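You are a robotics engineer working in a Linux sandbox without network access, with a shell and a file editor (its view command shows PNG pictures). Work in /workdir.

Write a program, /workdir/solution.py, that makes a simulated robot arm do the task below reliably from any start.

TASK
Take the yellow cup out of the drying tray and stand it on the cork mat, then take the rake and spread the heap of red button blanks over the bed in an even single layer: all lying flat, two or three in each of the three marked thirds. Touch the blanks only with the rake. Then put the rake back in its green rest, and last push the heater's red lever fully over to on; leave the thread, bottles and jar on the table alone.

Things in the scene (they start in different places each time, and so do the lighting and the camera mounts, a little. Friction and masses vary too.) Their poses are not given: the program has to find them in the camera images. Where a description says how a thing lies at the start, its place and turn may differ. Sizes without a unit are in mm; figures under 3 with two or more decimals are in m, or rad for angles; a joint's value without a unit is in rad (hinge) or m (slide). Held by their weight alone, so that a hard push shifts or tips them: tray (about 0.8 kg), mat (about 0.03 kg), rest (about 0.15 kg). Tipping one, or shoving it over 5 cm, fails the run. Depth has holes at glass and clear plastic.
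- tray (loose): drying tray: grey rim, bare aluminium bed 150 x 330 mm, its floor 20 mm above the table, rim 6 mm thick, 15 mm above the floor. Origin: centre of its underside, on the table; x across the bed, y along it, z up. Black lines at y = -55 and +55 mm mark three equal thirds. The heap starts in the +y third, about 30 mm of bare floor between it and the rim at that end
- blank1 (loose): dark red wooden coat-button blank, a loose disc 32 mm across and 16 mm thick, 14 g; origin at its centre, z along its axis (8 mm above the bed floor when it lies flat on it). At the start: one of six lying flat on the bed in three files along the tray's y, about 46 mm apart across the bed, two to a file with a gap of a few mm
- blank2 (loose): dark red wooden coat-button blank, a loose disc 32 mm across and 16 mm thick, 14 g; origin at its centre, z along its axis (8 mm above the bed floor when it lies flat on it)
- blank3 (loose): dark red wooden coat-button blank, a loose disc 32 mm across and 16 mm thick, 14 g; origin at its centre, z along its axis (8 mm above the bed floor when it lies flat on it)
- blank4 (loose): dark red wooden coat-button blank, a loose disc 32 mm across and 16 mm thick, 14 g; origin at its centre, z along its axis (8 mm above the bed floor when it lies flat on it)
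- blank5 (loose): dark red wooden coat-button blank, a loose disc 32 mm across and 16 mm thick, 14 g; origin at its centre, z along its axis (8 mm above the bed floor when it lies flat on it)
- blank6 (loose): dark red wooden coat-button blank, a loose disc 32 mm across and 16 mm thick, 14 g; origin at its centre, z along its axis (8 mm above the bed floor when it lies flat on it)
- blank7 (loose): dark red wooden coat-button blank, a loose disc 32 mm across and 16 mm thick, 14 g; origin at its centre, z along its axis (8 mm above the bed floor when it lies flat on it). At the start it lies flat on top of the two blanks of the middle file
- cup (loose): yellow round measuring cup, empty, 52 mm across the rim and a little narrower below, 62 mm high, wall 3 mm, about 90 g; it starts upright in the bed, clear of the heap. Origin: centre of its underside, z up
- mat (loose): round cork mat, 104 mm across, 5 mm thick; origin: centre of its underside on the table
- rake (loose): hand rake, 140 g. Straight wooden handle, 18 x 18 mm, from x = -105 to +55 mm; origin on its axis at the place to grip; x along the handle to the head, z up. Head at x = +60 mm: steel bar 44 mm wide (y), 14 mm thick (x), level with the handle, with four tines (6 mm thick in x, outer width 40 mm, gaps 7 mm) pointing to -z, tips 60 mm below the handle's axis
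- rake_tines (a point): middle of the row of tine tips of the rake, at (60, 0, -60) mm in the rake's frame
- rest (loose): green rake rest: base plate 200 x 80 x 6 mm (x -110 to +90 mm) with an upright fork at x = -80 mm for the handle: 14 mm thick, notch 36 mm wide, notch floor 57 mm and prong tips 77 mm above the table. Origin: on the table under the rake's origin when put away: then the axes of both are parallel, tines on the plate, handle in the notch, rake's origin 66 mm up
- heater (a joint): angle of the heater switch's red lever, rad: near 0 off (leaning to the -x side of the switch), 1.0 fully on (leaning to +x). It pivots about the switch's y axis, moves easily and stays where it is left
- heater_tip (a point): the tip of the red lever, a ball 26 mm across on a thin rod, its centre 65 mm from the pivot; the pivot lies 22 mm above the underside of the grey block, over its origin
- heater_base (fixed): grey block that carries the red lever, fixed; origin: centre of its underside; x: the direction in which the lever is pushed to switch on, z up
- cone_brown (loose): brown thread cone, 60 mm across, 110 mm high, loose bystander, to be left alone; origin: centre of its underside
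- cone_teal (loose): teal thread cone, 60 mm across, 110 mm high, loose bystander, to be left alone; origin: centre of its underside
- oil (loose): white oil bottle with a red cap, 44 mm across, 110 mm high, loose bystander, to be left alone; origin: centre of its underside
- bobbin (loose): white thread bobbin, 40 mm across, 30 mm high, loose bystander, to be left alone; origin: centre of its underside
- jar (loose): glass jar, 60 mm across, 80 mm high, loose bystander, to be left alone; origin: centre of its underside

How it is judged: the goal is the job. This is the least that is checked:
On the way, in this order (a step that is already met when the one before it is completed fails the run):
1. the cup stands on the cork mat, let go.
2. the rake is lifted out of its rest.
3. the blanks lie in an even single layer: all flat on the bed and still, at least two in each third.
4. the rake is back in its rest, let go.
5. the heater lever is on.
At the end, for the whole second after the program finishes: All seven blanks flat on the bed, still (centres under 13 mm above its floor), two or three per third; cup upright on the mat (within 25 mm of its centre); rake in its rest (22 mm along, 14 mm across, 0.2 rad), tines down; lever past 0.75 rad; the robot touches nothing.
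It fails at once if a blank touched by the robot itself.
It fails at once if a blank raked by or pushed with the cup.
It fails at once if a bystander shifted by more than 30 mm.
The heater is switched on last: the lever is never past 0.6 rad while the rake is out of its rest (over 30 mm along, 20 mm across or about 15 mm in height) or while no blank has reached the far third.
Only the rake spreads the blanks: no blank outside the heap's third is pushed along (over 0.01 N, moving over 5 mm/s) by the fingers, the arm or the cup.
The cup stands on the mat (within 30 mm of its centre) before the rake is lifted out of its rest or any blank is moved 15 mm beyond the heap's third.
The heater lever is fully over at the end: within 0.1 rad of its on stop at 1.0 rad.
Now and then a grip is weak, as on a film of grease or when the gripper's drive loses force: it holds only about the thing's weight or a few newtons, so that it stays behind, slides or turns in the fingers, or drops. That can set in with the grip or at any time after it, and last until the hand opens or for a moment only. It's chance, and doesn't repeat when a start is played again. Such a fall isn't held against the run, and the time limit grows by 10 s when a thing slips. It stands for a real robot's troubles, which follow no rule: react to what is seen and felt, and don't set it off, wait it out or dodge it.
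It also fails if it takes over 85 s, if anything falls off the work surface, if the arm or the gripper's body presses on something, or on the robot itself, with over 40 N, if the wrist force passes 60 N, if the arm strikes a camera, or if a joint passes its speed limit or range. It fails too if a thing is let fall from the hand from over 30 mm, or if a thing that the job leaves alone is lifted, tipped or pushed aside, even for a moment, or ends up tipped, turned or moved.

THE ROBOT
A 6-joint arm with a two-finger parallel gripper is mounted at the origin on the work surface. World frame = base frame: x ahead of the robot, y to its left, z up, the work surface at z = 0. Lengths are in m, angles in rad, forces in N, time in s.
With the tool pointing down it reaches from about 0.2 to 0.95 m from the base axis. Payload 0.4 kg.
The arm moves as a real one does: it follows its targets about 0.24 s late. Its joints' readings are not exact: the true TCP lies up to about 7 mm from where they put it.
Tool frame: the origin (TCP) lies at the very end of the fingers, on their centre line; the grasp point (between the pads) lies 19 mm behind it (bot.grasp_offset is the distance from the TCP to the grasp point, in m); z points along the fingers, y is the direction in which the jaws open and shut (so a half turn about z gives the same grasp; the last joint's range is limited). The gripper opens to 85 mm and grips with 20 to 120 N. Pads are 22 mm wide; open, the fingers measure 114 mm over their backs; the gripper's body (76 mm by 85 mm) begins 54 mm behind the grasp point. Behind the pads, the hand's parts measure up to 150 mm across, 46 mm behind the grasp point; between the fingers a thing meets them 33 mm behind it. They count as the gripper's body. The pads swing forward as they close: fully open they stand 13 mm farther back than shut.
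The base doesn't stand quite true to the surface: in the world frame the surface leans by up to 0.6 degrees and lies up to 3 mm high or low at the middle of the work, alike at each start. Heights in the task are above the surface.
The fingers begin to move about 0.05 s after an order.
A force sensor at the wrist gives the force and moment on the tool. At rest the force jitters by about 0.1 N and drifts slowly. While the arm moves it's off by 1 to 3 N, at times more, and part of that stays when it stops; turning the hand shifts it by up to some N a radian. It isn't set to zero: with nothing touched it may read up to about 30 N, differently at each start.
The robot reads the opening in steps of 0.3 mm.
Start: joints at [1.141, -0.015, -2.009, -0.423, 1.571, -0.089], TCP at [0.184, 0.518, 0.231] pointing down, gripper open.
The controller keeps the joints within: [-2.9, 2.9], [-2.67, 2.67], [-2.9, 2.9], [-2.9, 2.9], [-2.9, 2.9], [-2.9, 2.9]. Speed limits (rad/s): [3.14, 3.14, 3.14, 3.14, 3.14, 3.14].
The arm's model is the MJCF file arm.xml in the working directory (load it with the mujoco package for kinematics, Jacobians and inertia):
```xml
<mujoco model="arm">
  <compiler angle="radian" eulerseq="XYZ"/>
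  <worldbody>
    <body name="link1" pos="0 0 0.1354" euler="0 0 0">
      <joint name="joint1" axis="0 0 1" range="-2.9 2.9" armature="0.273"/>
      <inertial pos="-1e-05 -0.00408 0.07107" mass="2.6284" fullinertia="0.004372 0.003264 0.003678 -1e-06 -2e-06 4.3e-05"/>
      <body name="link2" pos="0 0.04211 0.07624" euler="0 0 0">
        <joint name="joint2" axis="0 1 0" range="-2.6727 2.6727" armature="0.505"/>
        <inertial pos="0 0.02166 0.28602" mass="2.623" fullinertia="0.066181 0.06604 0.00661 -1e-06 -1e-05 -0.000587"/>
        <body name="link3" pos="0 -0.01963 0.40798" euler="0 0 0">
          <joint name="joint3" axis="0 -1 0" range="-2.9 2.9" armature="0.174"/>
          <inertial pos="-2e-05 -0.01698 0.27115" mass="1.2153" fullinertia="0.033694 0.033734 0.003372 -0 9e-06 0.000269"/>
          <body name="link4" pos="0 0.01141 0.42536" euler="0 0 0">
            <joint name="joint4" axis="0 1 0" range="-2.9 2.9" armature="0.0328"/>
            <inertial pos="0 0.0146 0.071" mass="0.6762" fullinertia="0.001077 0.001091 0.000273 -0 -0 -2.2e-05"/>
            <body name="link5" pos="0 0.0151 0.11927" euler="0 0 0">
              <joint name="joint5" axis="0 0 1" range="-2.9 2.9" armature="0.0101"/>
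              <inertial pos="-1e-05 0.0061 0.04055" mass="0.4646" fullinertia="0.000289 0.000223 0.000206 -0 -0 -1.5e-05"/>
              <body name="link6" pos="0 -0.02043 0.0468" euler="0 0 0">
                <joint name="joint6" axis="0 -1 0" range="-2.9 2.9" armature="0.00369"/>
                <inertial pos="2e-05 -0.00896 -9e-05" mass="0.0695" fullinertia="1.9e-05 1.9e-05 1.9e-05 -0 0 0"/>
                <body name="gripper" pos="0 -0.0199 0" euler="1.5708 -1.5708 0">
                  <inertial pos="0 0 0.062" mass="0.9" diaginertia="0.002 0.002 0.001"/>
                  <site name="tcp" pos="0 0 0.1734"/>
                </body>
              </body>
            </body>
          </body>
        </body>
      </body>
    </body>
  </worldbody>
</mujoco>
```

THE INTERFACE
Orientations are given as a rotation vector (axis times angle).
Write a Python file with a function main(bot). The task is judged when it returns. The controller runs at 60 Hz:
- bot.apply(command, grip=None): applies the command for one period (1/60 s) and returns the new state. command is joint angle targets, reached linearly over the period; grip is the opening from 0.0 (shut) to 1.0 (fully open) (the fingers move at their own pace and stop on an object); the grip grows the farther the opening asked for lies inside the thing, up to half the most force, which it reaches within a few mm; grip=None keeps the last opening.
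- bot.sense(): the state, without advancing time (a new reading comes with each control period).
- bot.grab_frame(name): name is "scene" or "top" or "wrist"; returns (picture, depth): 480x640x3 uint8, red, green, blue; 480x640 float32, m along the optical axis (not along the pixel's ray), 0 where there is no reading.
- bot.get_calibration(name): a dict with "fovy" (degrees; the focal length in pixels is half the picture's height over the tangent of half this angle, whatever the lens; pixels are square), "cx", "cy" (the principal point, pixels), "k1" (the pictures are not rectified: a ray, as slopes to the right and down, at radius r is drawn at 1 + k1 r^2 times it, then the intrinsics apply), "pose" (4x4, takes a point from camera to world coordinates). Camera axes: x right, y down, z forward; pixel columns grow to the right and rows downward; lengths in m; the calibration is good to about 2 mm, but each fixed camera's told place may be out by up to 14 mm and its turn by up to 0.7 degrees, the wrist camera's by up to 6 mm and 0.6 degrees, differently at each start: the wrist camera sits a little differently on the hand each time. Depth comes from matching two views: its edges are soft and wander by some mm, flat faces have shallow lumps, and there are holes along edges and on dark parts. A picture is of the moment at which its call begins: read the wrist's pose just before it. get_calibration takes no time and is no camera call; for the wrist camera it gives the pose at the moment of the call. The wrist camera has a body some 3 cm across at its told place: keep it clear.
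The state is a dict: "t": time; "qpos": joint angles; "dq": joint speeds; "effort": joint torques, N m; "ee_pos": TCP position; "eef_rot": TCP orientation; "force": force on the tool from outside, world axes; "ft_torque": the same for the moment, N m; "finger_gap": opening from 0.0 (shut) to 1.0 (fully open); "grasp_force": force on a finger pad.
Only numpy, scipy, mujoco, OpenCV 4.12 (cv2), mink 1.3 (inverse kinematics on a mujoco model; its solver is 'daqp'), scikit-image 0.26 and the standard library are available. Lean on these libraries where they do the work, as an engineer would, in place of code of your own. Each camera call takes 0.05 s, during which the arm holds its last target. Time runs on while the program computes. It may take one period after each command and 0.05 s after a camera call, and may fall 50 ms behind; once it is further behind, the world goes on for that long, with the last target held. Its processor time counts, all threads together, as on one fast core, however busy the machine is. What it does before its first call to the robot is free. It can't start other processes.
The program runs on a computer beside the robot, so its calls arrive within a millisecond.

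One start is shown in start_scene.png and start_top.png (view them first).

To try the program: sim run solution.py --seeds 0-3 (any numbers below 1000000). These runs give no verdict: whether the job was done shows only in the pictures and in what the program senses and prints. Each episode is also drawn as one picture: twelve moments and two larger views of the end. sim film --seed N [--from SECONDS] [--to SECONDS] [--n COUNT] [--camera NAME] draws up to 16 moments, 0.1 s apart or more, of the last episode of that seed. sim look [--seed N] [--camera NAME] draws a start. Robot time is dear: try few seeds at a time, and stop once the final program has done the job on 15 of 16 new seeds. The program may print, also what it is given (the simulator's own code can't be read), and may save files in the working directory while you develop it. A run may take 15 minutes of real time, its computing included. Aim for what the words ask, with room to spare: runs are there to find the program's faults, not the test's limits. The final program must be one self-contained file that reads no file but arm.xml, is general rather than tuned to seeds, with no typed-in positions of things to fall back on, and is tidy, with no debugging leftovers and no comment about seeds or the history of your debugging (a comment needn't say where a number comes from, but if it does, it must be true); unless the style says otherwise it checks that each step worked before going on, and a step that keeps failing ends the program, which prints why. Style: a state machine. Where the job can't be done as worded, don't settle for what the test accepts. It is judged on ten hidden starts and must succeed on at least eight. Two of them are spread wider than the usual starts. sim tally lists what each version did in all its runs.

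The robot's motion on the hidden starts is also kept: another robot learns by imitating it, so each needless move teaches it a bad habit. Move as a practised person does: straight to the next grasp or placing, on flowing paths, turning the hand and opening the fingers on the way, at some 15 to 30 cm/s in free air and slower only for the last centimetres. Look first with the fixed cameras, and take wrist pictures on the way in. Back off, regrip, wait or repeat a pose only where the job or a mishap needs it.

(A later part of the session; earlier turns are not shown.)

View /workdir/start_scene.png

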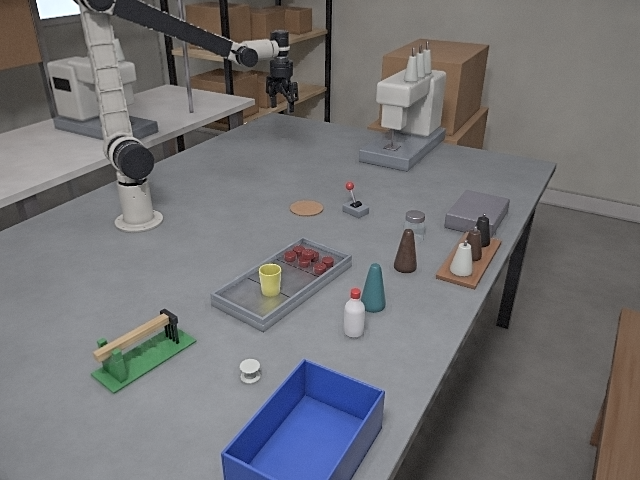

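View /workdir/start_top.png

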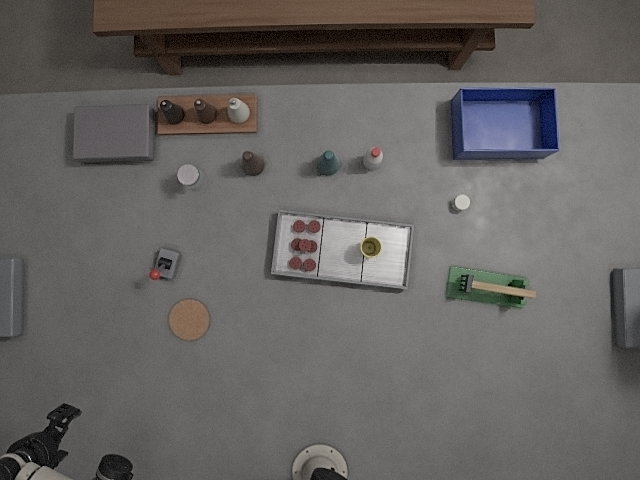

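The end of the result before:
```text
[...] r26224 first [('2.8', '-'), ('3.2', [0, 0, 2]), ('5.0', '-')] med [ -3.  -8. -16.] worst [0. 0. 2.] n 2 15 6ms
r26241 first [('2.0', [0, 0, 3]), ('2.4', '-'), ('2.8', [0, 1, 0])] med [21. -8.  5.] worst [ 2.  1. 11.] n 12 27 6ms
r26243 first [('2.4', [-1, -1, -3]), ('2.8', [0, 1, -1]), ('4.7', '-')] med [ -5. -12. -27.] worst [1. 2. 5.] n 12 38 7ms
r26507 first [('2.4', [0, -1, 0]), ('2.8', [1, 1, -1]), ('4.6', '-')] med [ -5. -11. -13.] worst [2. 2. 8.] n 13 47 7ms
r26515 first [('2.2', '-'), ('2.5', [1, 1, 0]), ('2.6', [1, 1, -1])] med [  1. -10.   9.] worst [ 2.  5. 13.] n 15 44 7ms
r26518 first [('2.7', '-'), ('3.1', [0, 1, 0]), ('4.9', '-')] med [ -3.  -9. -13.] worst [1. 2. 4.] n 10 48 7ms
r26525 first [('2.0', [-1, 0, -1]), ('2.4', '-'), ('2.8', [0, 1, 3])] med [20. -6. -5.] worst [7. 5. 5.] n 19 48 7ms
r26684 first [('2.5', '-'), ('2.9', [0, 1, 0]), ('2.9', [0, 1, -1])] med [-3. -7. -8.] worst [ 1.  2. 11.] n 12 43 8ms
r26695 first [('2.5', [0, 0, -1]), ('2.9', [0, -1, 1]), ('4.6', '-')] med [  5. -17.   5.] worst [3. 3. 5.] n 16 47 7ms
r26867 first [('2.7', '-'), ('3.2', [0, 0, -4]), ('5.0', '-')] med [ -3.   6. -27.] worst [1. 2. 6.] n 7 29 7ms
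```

```bash
cd /workdir && cat > dev/ends.py <<'E'
import sys,glob,os,cv2,numpy as np
rows=[]
for s in sys.argv[1:]:
    f=max(glob.glob('/workdir/pics/film_*_%s.png'%s),key=os.path.getmtime);im=cv2.imread(f)
    w=cv2.resize(im[675:,:600],(480,360));t=cv2.resize(im[675+100:675+340,600+60:600+540],(960,480),interpolation=cv2.INTER_CUBIC)
    w=cv2.copyMakeBorder(w,0,120,0,0,0);cv2.putText(w,s,(10,420),0,1.5,(0,255,255),2);rows.append(np.hstack([w,t]))
cv2.imwrite('/workdir/pics/ends.png',np.vstack(rows))
E
python3 dev/ends.py 1000 1001 1003
```

View /workdir/pics/ends.png

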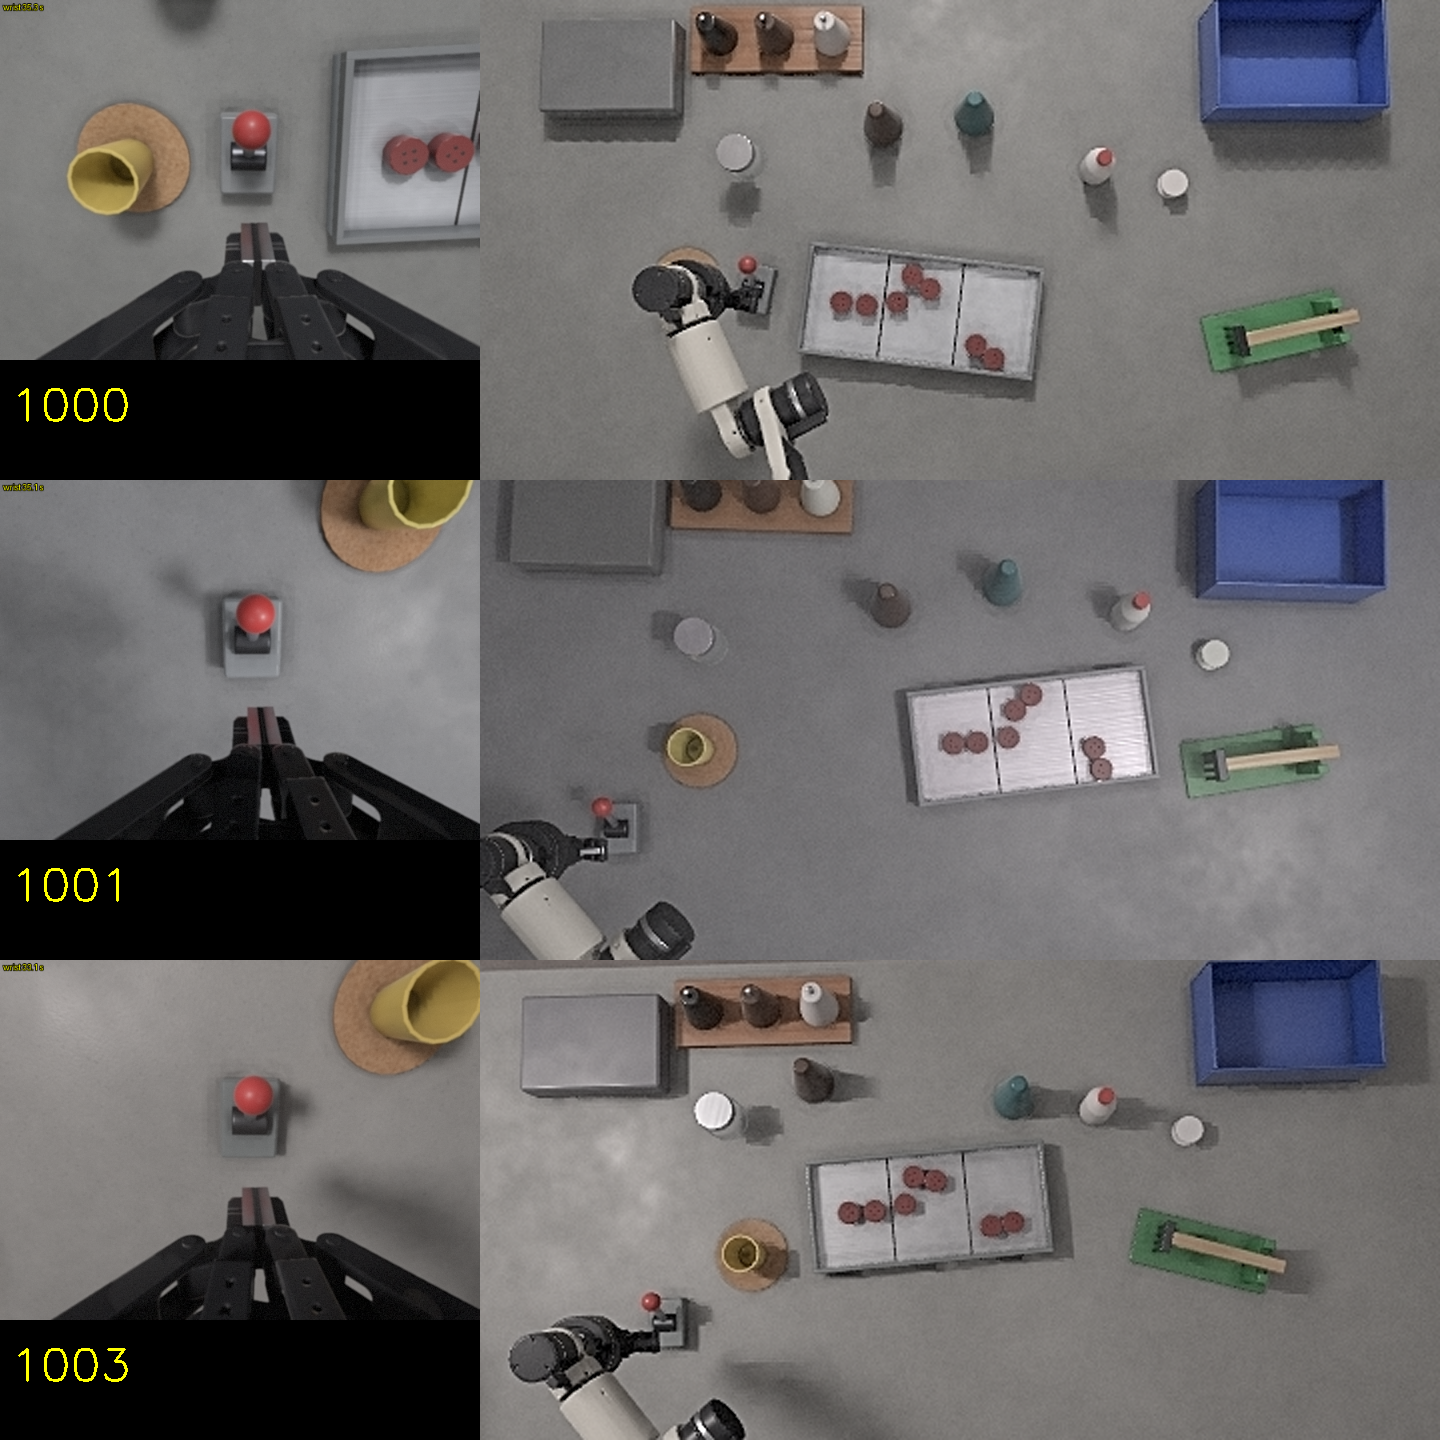

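```bash
cd /workdir && md5sum solution.py && sim run solution.py --seeds 1002,1004,1005,1006 && python3 dev/ends.py 1002 1004 1005 1006
```

View /workdir/pics/ends.png

```text
75a8ecc6fca4d13d35dd97be84d46025  solution.py
seed 1002: ran (33.85 s)
  peaks (forces smoothed over 0.04 s; joint_speed as a share of its limit): {'wrist_N': 18.13, 'joint_speed': 0.42}
seed 1004: ran (34.28 s)
  peaks (forces smoothed over 0.04 s; joint_speed as a share of its limit): {'wrist_N': 9.2, 'joint_speed': 0.37}
seed 1005: ran (33.0 s)
  peaks (forces smoothed over 0.04 s; joint_speed as a share of its limit): {'wrist_N': 10.8, 'joint_speed': 0.42}
  printed:
    5.8 s: the grip is weak; going to save_cup
seed 1006: ran (33.77 s)
  peaks (forces smoothed over 0.04 s; joint_speed as a share of its limit): {'wrist_N': 12.46, 'joint_speed': 0.32}
seed 1002 drawn, picture: /workdir/pics/film_49_1002.png
seed 1004 drawn, picture: /workdir/pics/film_49_1004.png
seed 1005 drawn, picture: /workdir/pics/film_49_1005.png
seed 1006 drawn, picture: /workdir/pics/film_49_1006.png
4 run
```

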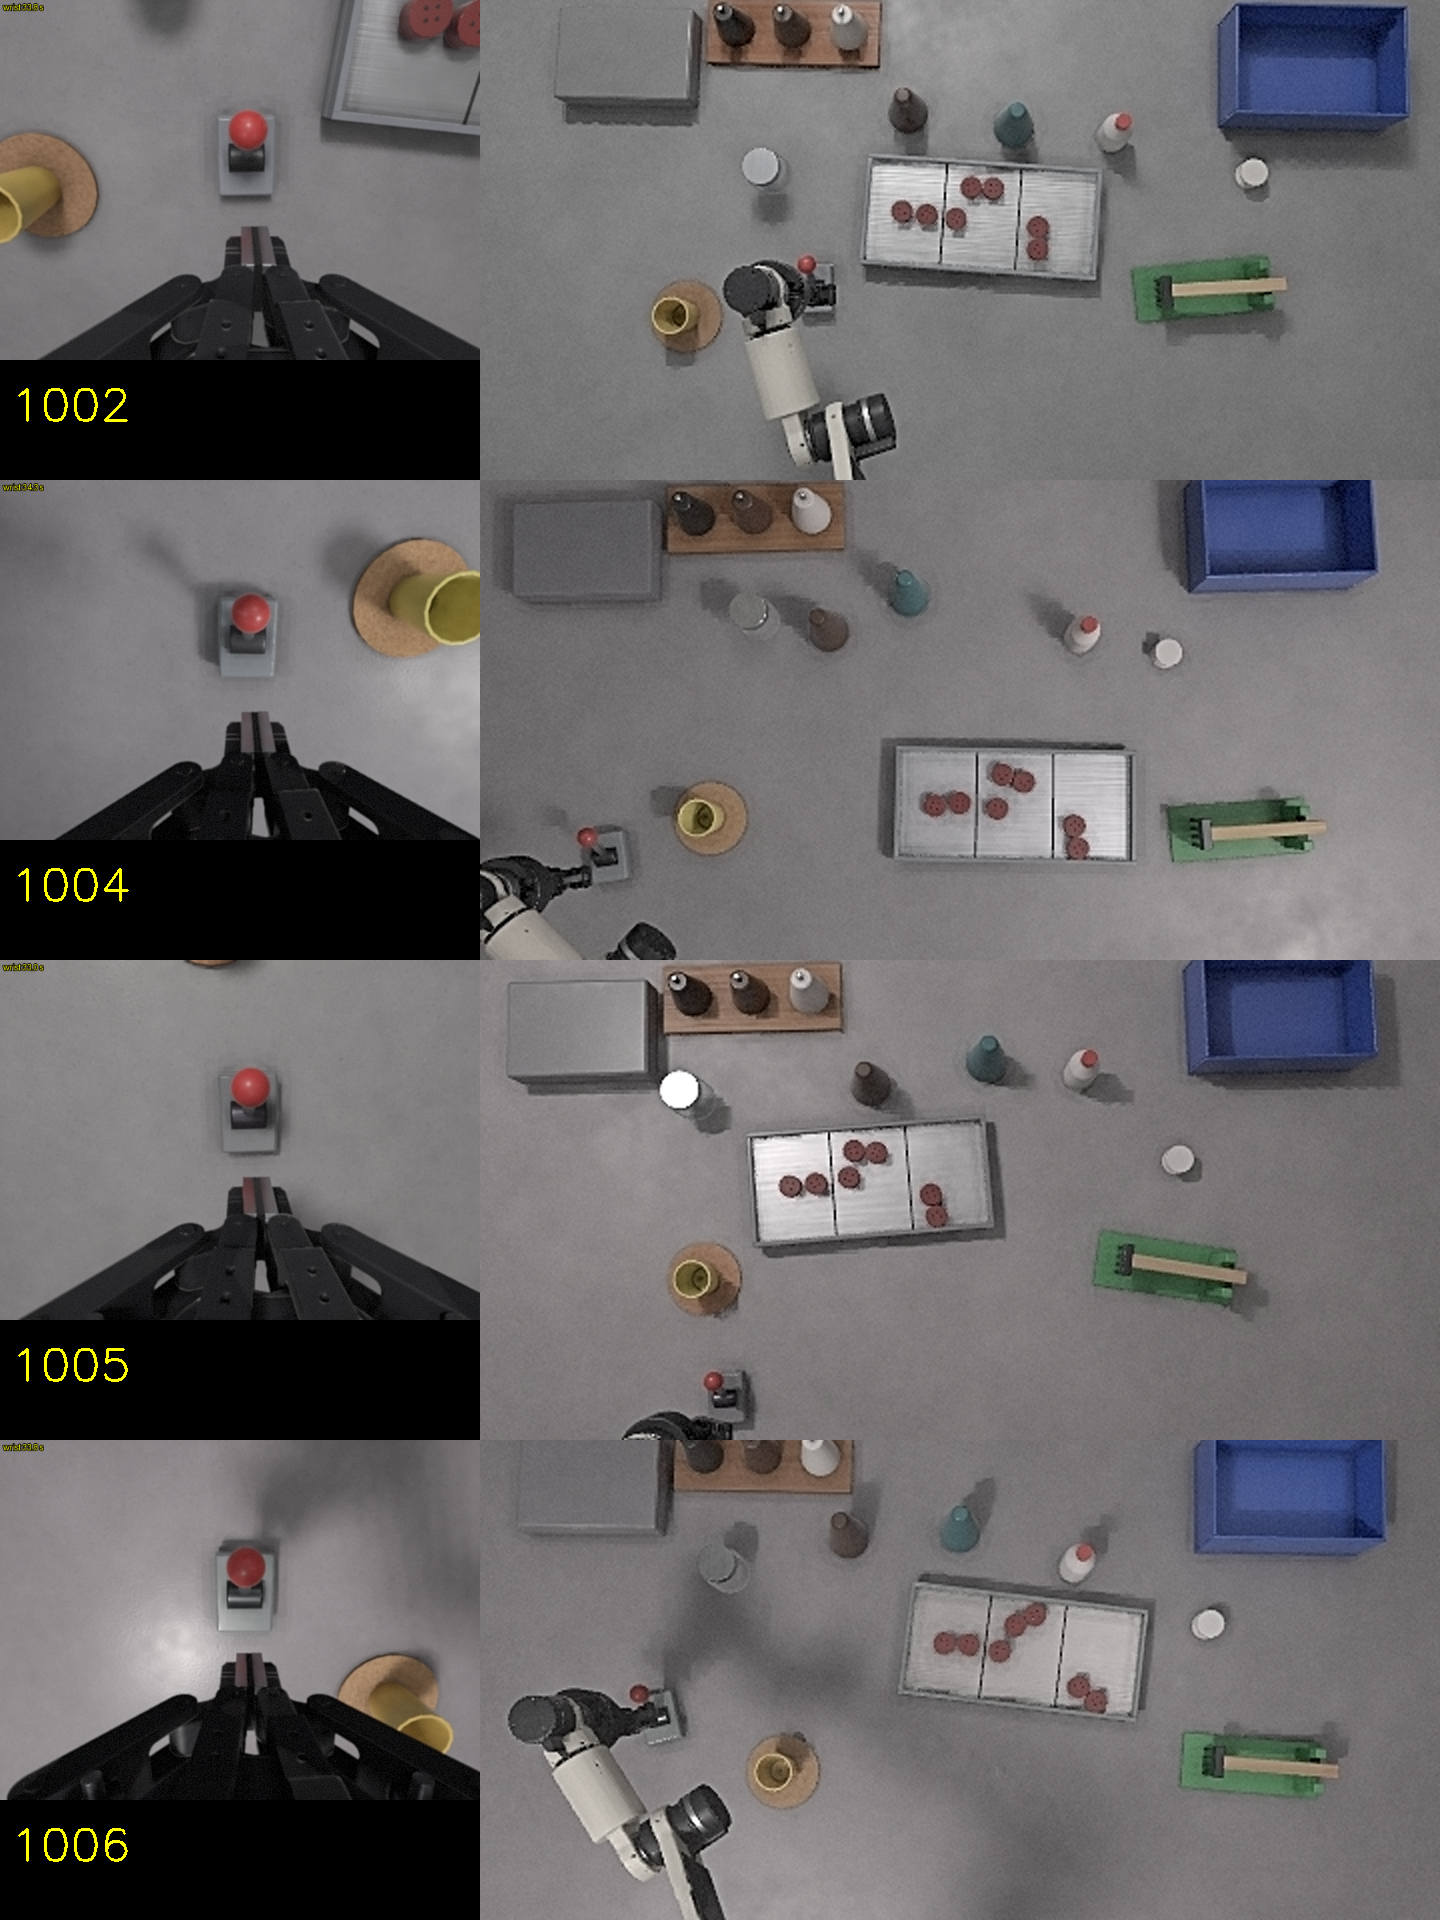

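```bash
cd /workdir && sim run solution.py --seeds 1007-1010 && python3 dev/ends.py 1007 1008 1009 1010; sim tally | tail -3
```

View /workdir/pics/ends.png

```text
seed 1007: ran (31.83 s)
  peaks (forces smoothed over 0.04 s; joint_speed as a share of its limit): {'wrist_N': 12.3, 'joint_speed': 0.36}
seed 1008: ran (34.07 s, 0.05 s of it while the program computed)
  peaks (forces smoothed over 0.04 s; joint_speed as a share of its limit): {'wrist_N': 18.89, 'joint_speed': 0.46}
seed 1009: ran (33.63 s, 0.05 s of it while the program computed)
  peaks (forces smoothed over 0.04 s; joint_speed as a share of its limit): {'wrist_N': 10.34, 'joint_speed': 0.3}
seed 1010: ran (33.72 s, 0.05 s of it while the program computed)
  peaks (forces smoothed over 0.04 s; joint_speed as a share of its limit): {'wrist_N': 11.68, 'joint_speed': 0.35}
seed 1007 drawn, picture: /workdir/pics/film_53_1007.png
seed 1008 drawn, picture: /workdir/pics/film_53_1008.png
seed 1009 drawn, picture: /workdir/pics/film_53_1009.png
seed 1010 drawn, picture: /workdir/pics/film_53_1010.png
4 run
version 22, solution.py: 4 runs, on seeds 1000-1003; peak wrist force 12 N, highest fall 3 mm, largest shift of a thing to be left alone 0 mm
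version 23, dev/rec.py: 1 runs, on seeds 1002; peak wrist force 4 N, highest fall 3 mm, largest shift of a thing to be left alone 0 mm
version 24, solution.py as it stands: 8 runs, on seeds 1002,1004-1010; peak wrist force 19 N, highest fall 3 mm, largest shift of a thing to be left alone 0 mm
```

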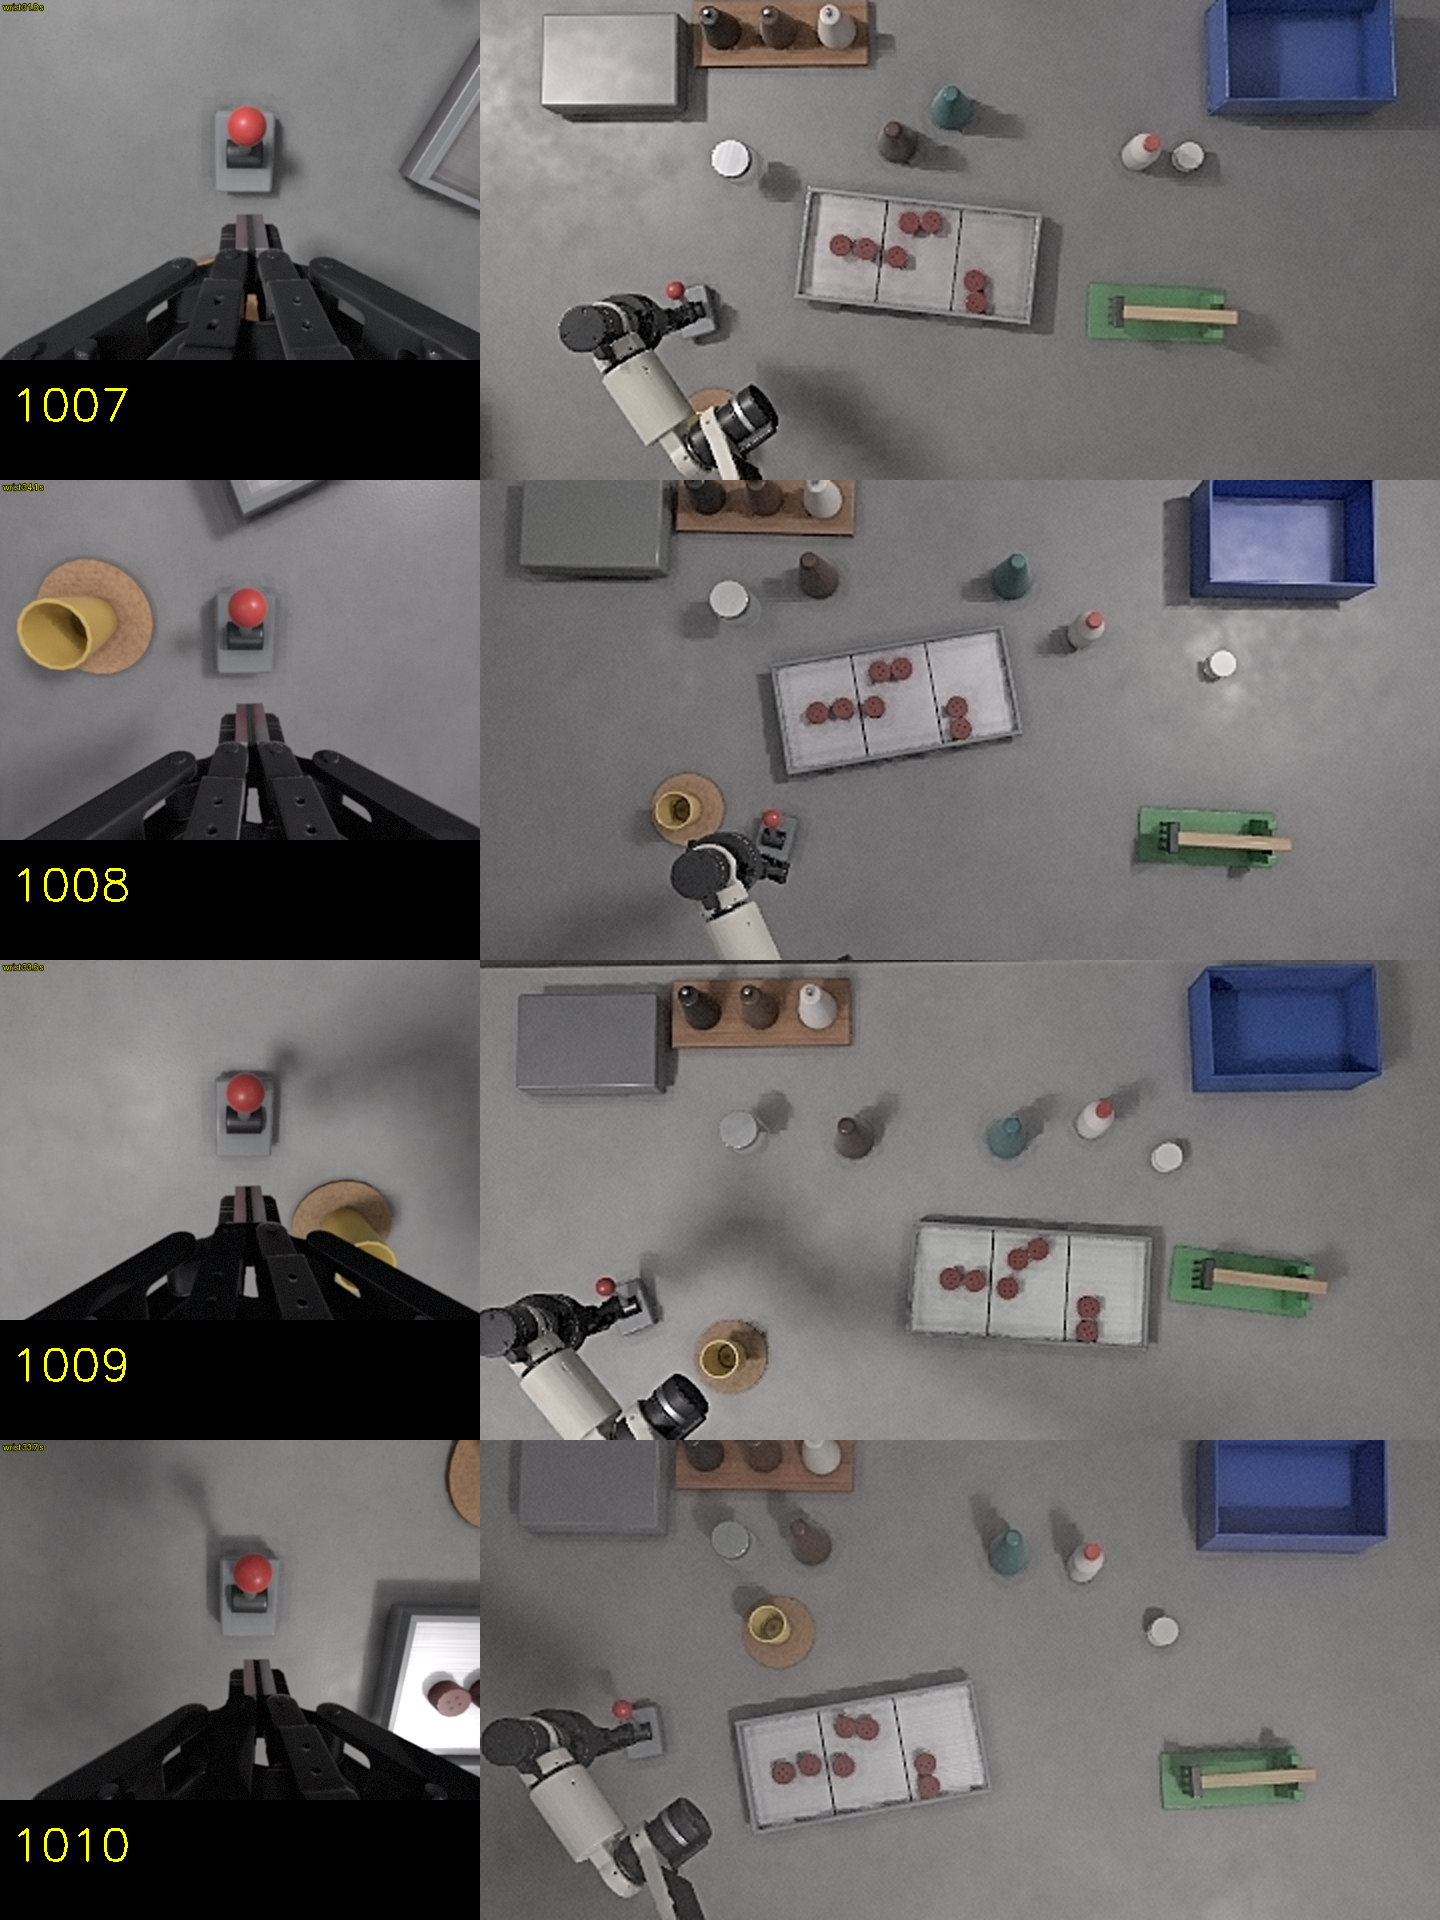

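```bash
cd /workdir && sim run solution.py --seeds 1011-1014 && python3 dev/ends.py 1011 1012 1013 1014; sim film --seed 1007 --from 26 --to 31.8 --n 6 --camera scene
```

View /workdir/pics/ends.png

```text
seed 1011: ran (32.55 s)
  peaks (forces smoothed over 0.04 s; joint_speed as a share of its limit): {'wrist_N': 9.38, 'joint_speed': 0.4}
seed 1012: ran (33.97 s)
  peaks (forces smoothed over 0.04 s; joint_speed as a share of its limit): {'wrist_N': 14.35, 'joint_speed': 0.4}
seed 1013: ran (33.25 s)
  peaks (forces smoothed over 0.04 s; joint_speed as a share of its limit): {'wrist_N': 10.0, 'joint_speed': 0.36}
seed 1014: ran (32.8 s)
  peaks (forces smoothed over 0.04 s; joint_speed as a share of its limit): {'wrist_N': 11.87, 'joint_speed': 0.51}
seed 1011 drawn, picture: /workdir/pics/film_57_1011.png
seed 1012 drawn, picture: /workdir/pics/film_57_1012.png
seed 1013 drawn, picture: /workdir/pics/film_57_1013.png
seed 1014 drawn, picture: /workdir/pics/film_57_1014.png
4 run
picture: /workdir/pics/part_4_1007.png
```

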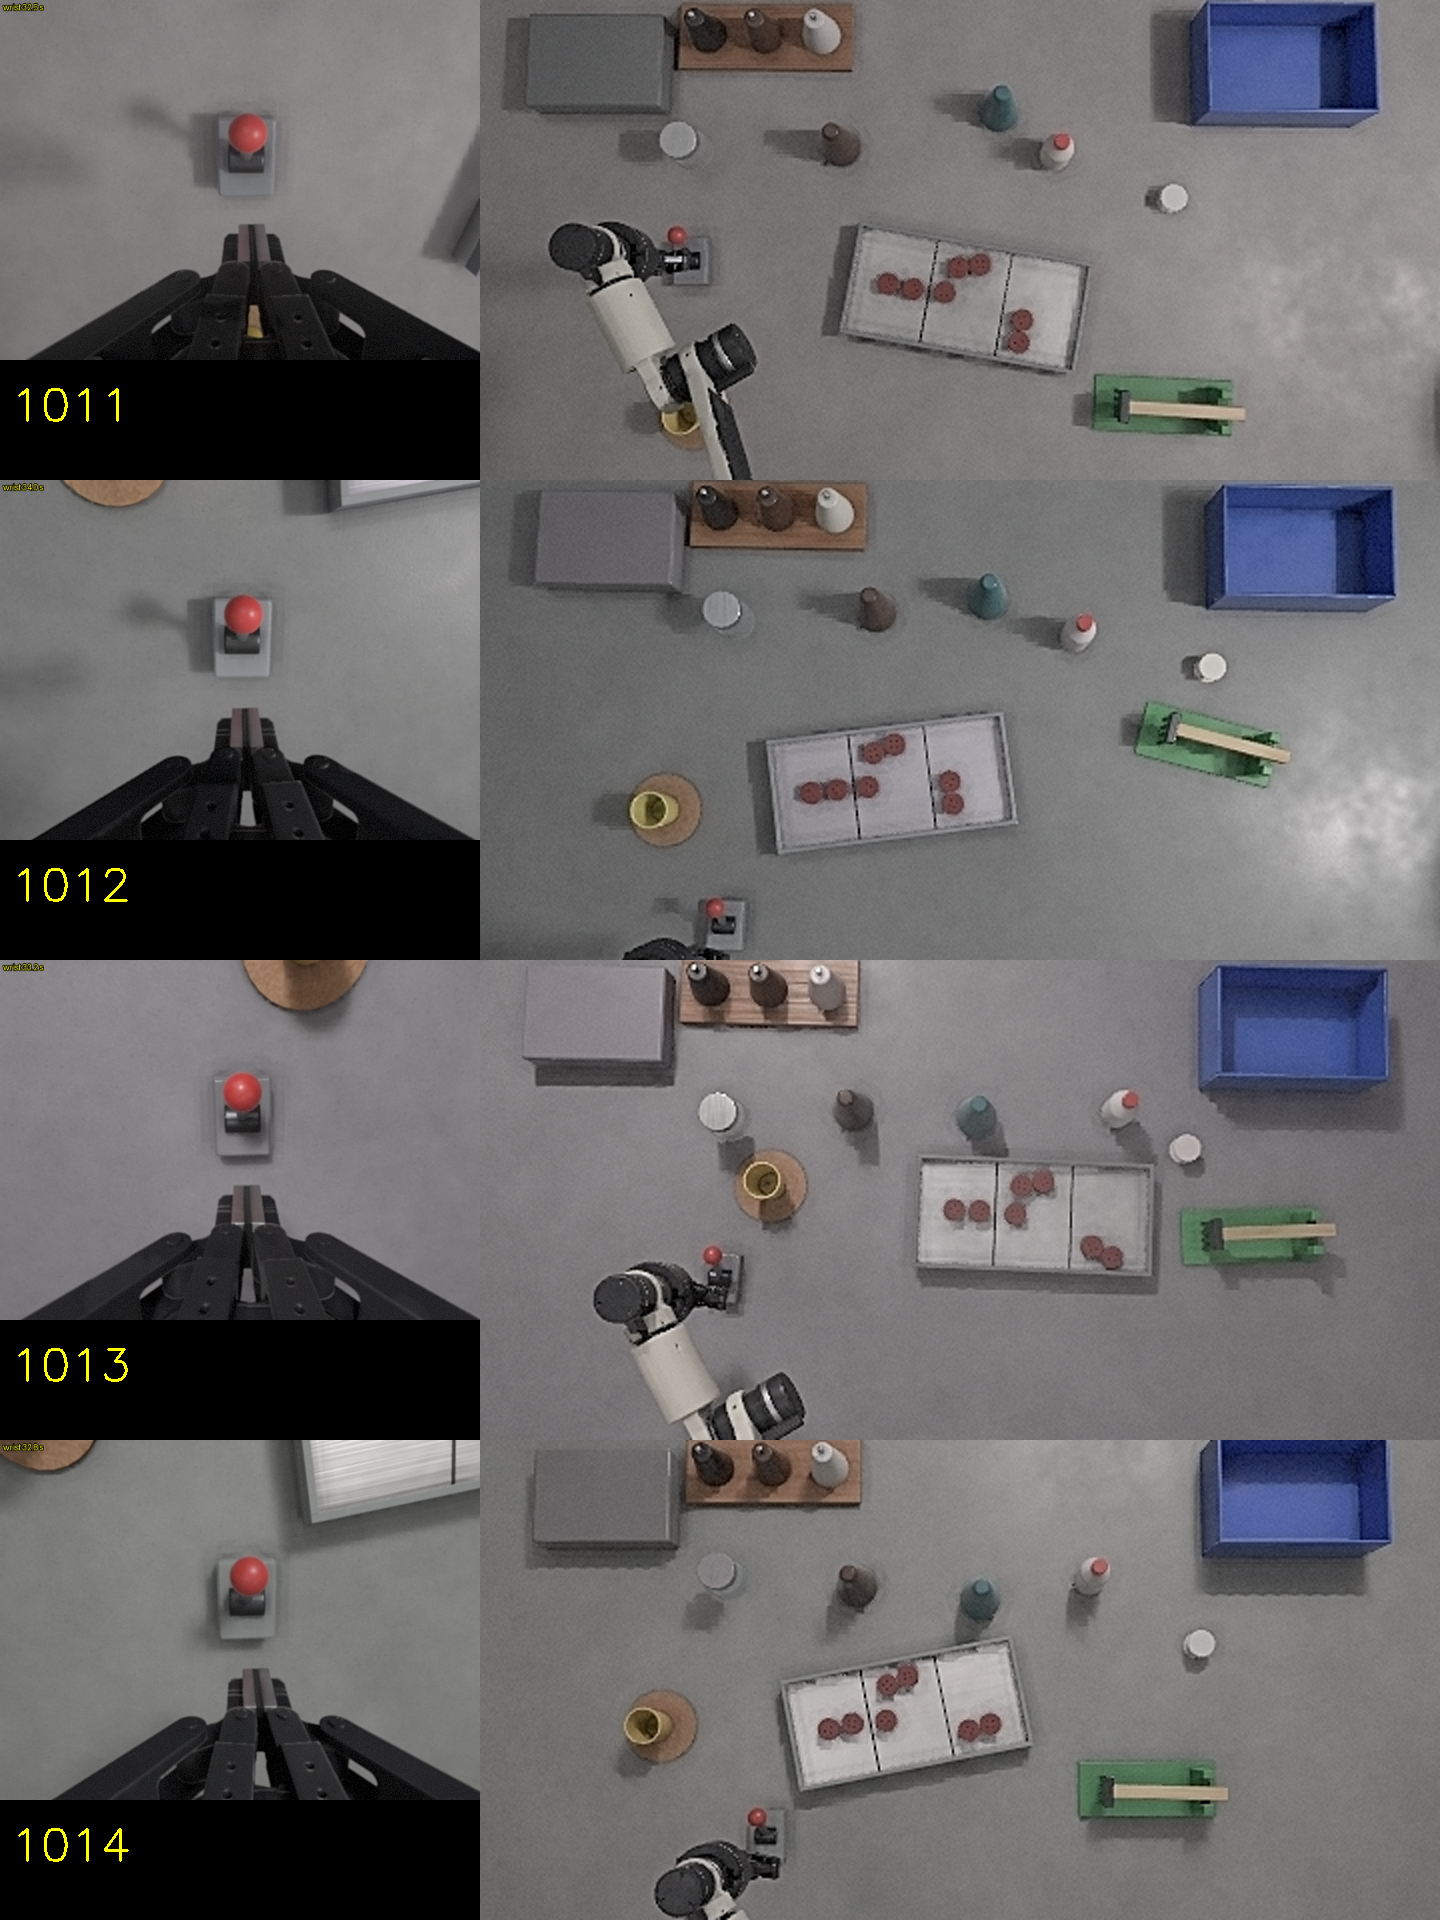

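View /workdir/pics/part_4_1007.png

```bash
cd /workdir && sim run solution.py --seeds 1015-1019 && python3 dev/ends.py 1015 1016 1017 1018 1019; sim tally | tail -2; md5sum solution.py
```

View /workdir/pics/ends.png

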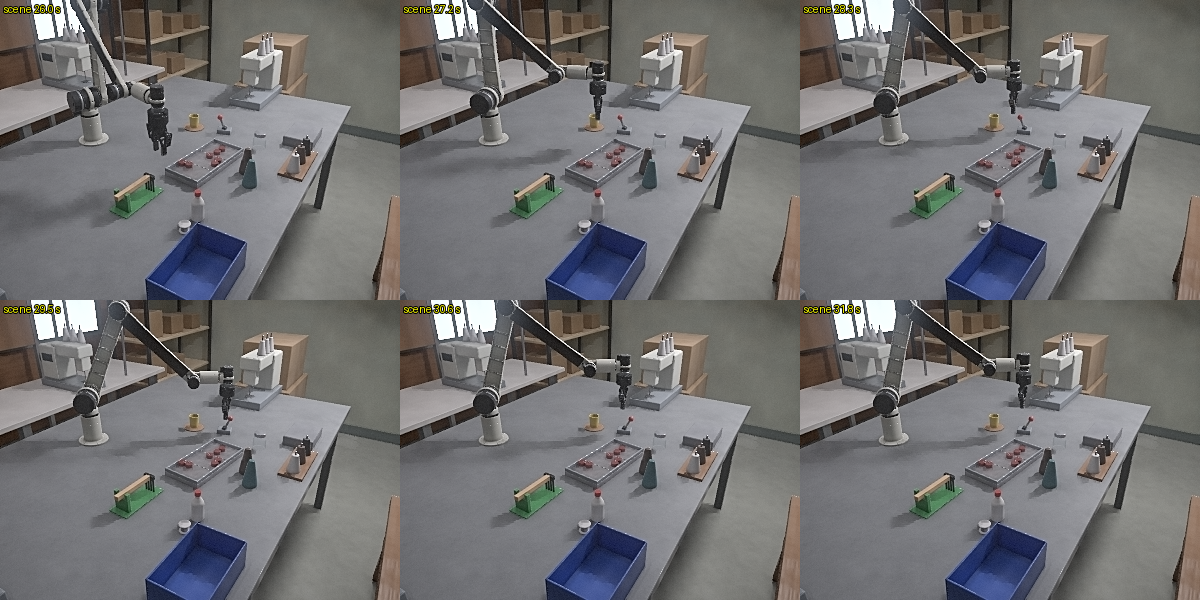

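```text
seed 1015: ran (32.77 s)
  peaks (forces smoothed over 0.04 s; joint_speed as a share of its limit): {'wrist_N': 9.48, 'joint_speed': 0.4}
seed 1016: ran (33.93 s)
  peaks (forces smoothed over 0.04 s; joint_speed as a share of its limit): {'wrist_N': 10.24, 'joint_speed': 0.33}
seed 1017: ran (33.17 s)
  peaks (forces smoothed over 0.04 s; joint_speed as a share of its limit): {'wrist_N': 12.94, 'joint_speed': 0.48}
seed 1018: ran (34.05 s)
  peaks (forces smoothed over 0.04 s; joint_speed as a share of its limit): {'wrist_N': 11.9, 'joint_speed': 0.39}
  printed:
    4.4 s: the grip is weak; going to save_cup
seed 1019: ran (32.27 s)
  peaks (forces smoothed over 0.04 s; joint_speed as a share of its limit): {'wrist_N': 9.54, 'joint_speed': 0.43}
seed 1015 drawn, picture: /workdir/pics/film_62_1015.png
seed 1016 drawn, picture: /workdir/pics/film_62_1016.png
seed 1017 drawn, picture: /workdir/pics/film_62_1017.png
seed 1018 drawn, picture: /workdir/pics/film_62_1018.png
seed 1019 drawn, picture: /workdir/pics/film_62_1019.png
5 run
version 23, dev/rec.py: 1 runs, on seeds 1002; peak wrist force 4 N, highest fall 3 mm, largest shift of a thing to be left alone 0 mm
version 24, solution.py as it stands: 17 runs, on seeds 1002,1004-1019; peak wrist force 19 N, highest fall 4 mm, largest shift of a thing to be left alone 0 mm
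75a8ecc6fca4d13d35dd97be84d46025  solution.py
```

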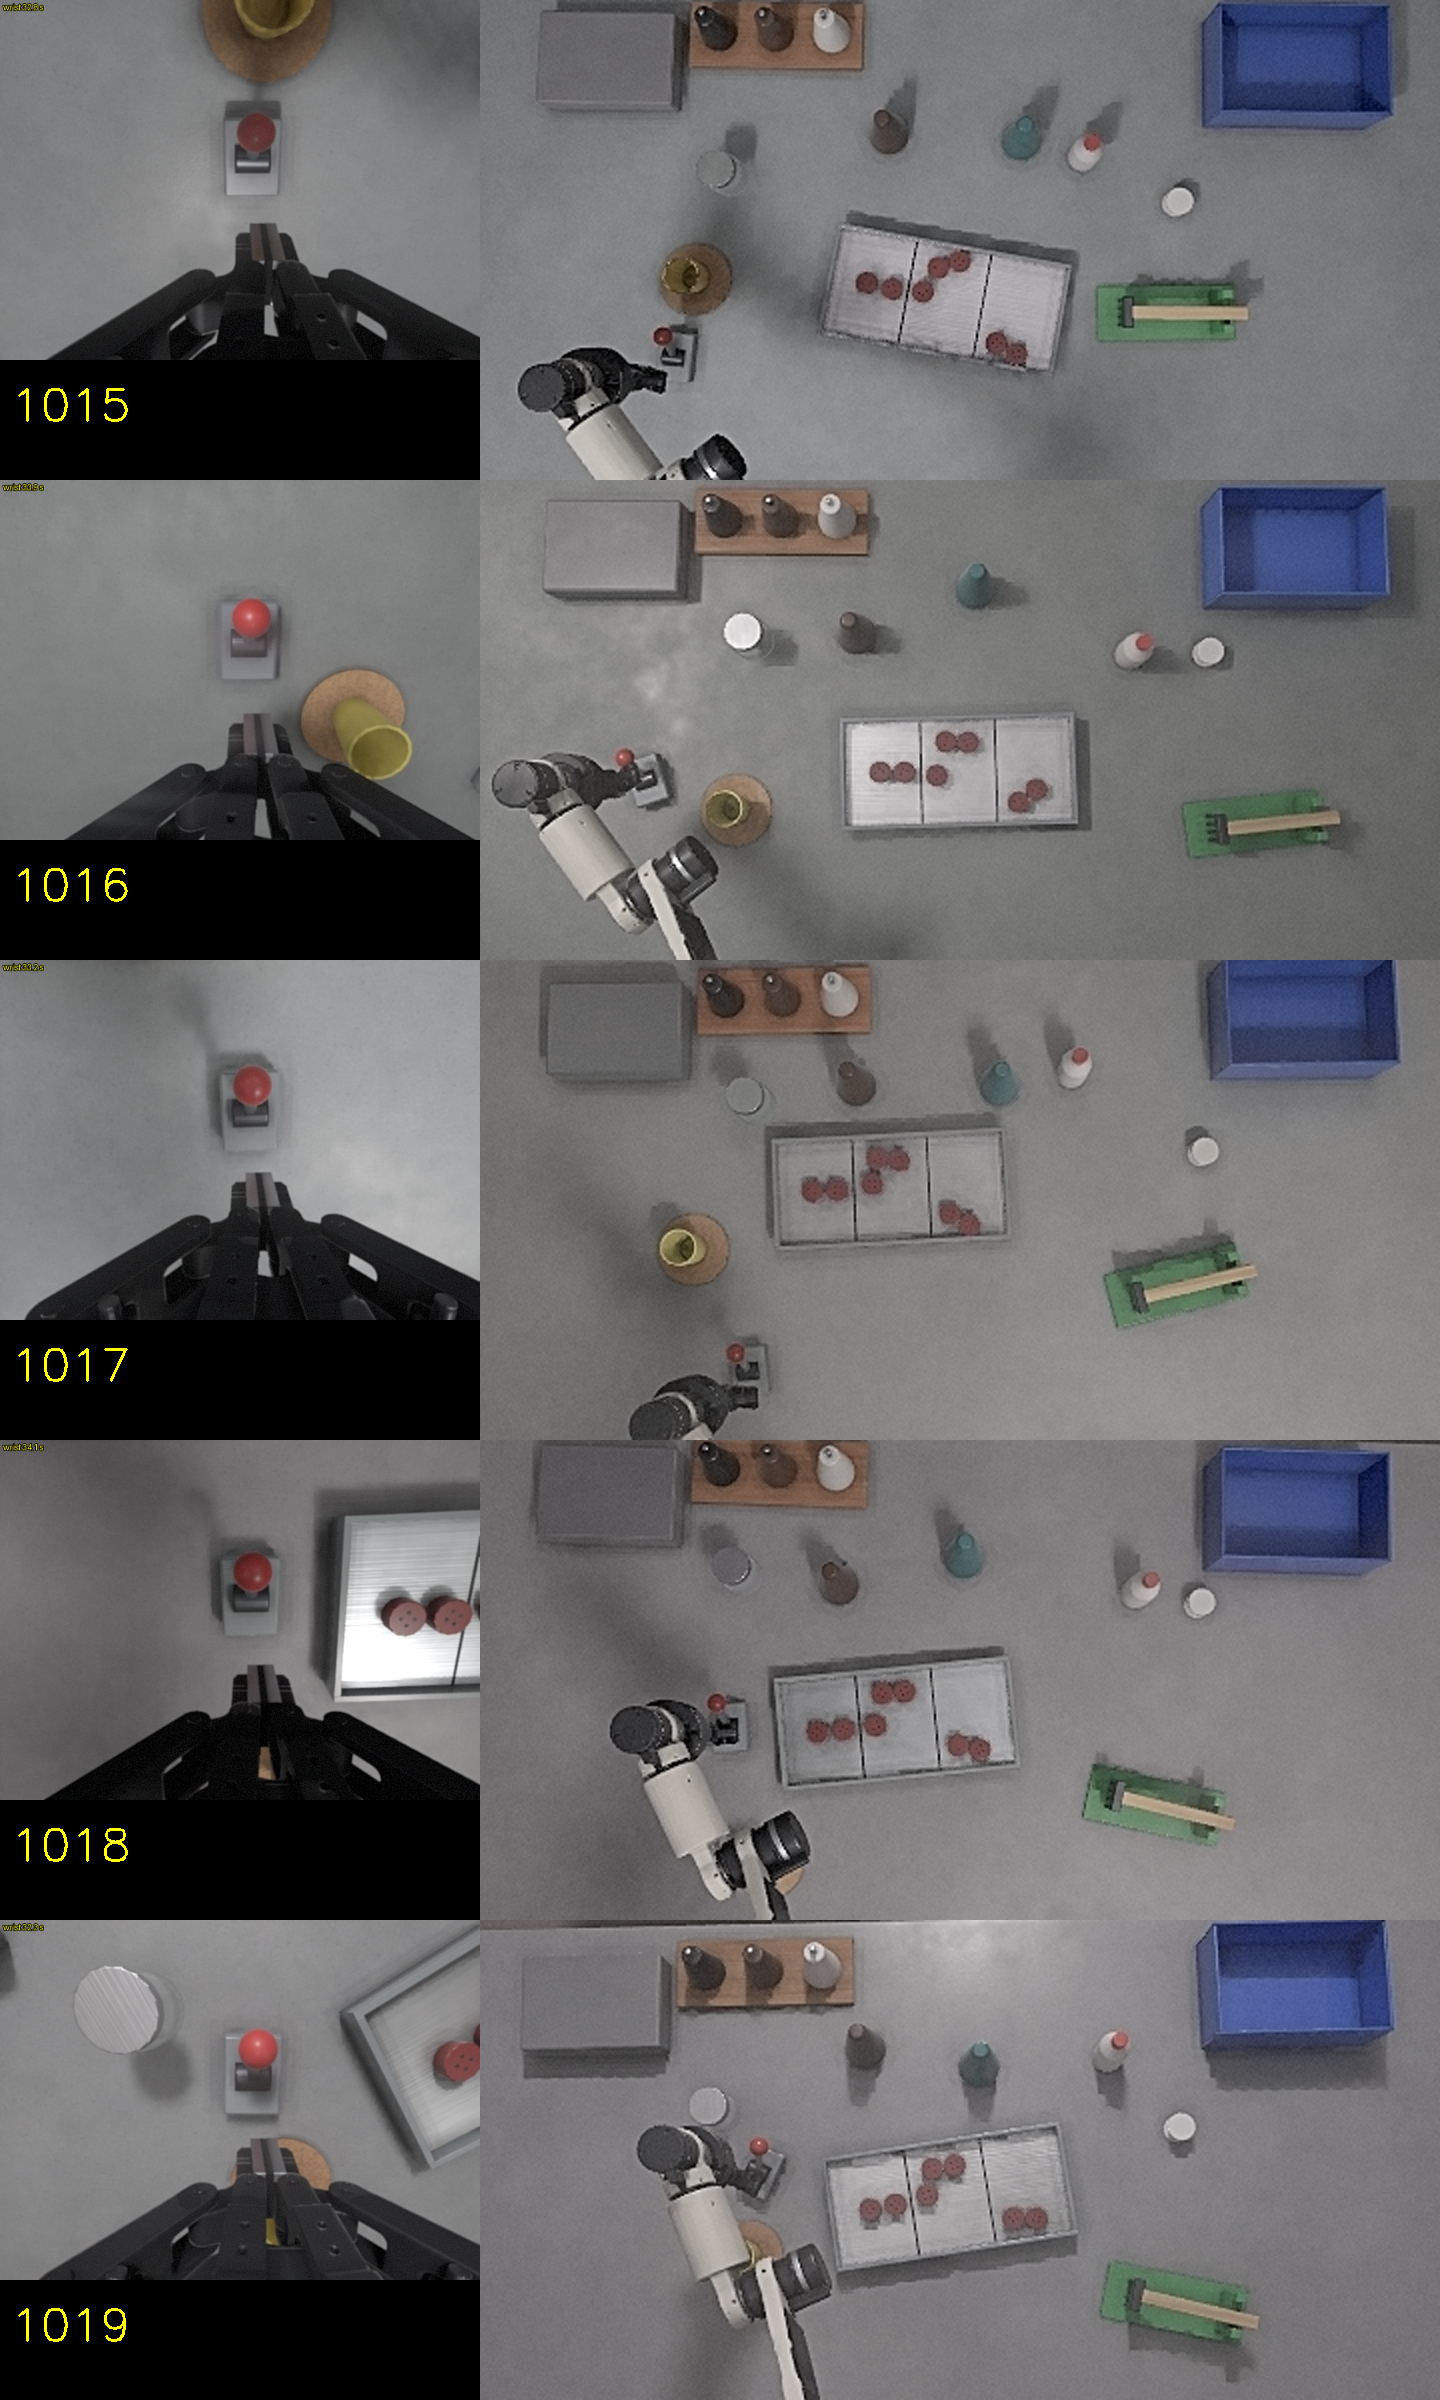

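```bash
cd /workdir && python3 - <<'E'
import cv2,numpy as np
o=[cv2.resize(cv2.imread('pics/film_62_%d.png'%s)[450:675,900:1200],None,fx=2.5,fy=2.5,interpolation=cv2.INTER_CUBIC) for s in (1018,1019)]
cv2.imwrite('pics/a.png',np.hstack(o))
E
grep -n -i -E "seed|debug|todo|open\(|pickle" solution.py; grep -n "print(" solution.py; awk 'length>120' solution.py | wc -l
```

View /workdir/pics/a.png

```text
979:        print(f"{self.arm.clock:.1f} s: {why}; going to {state.__name__}")
1551:        print(f"Stopped: {failure}.")
0
```

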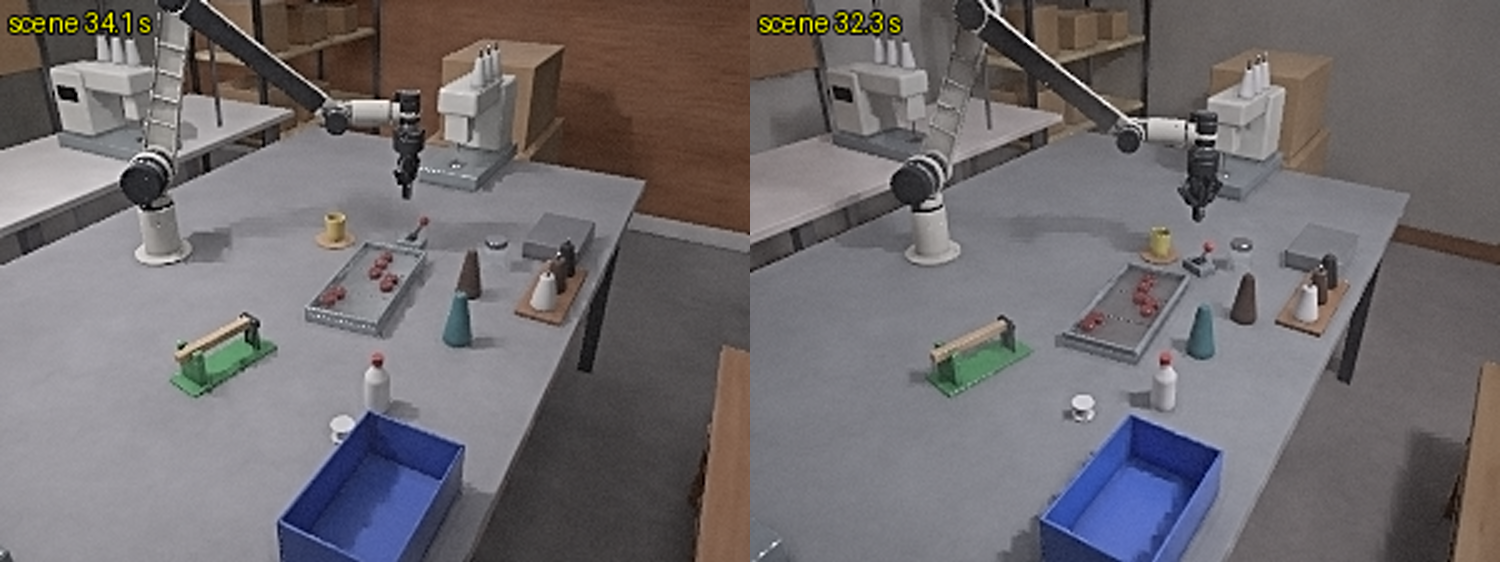

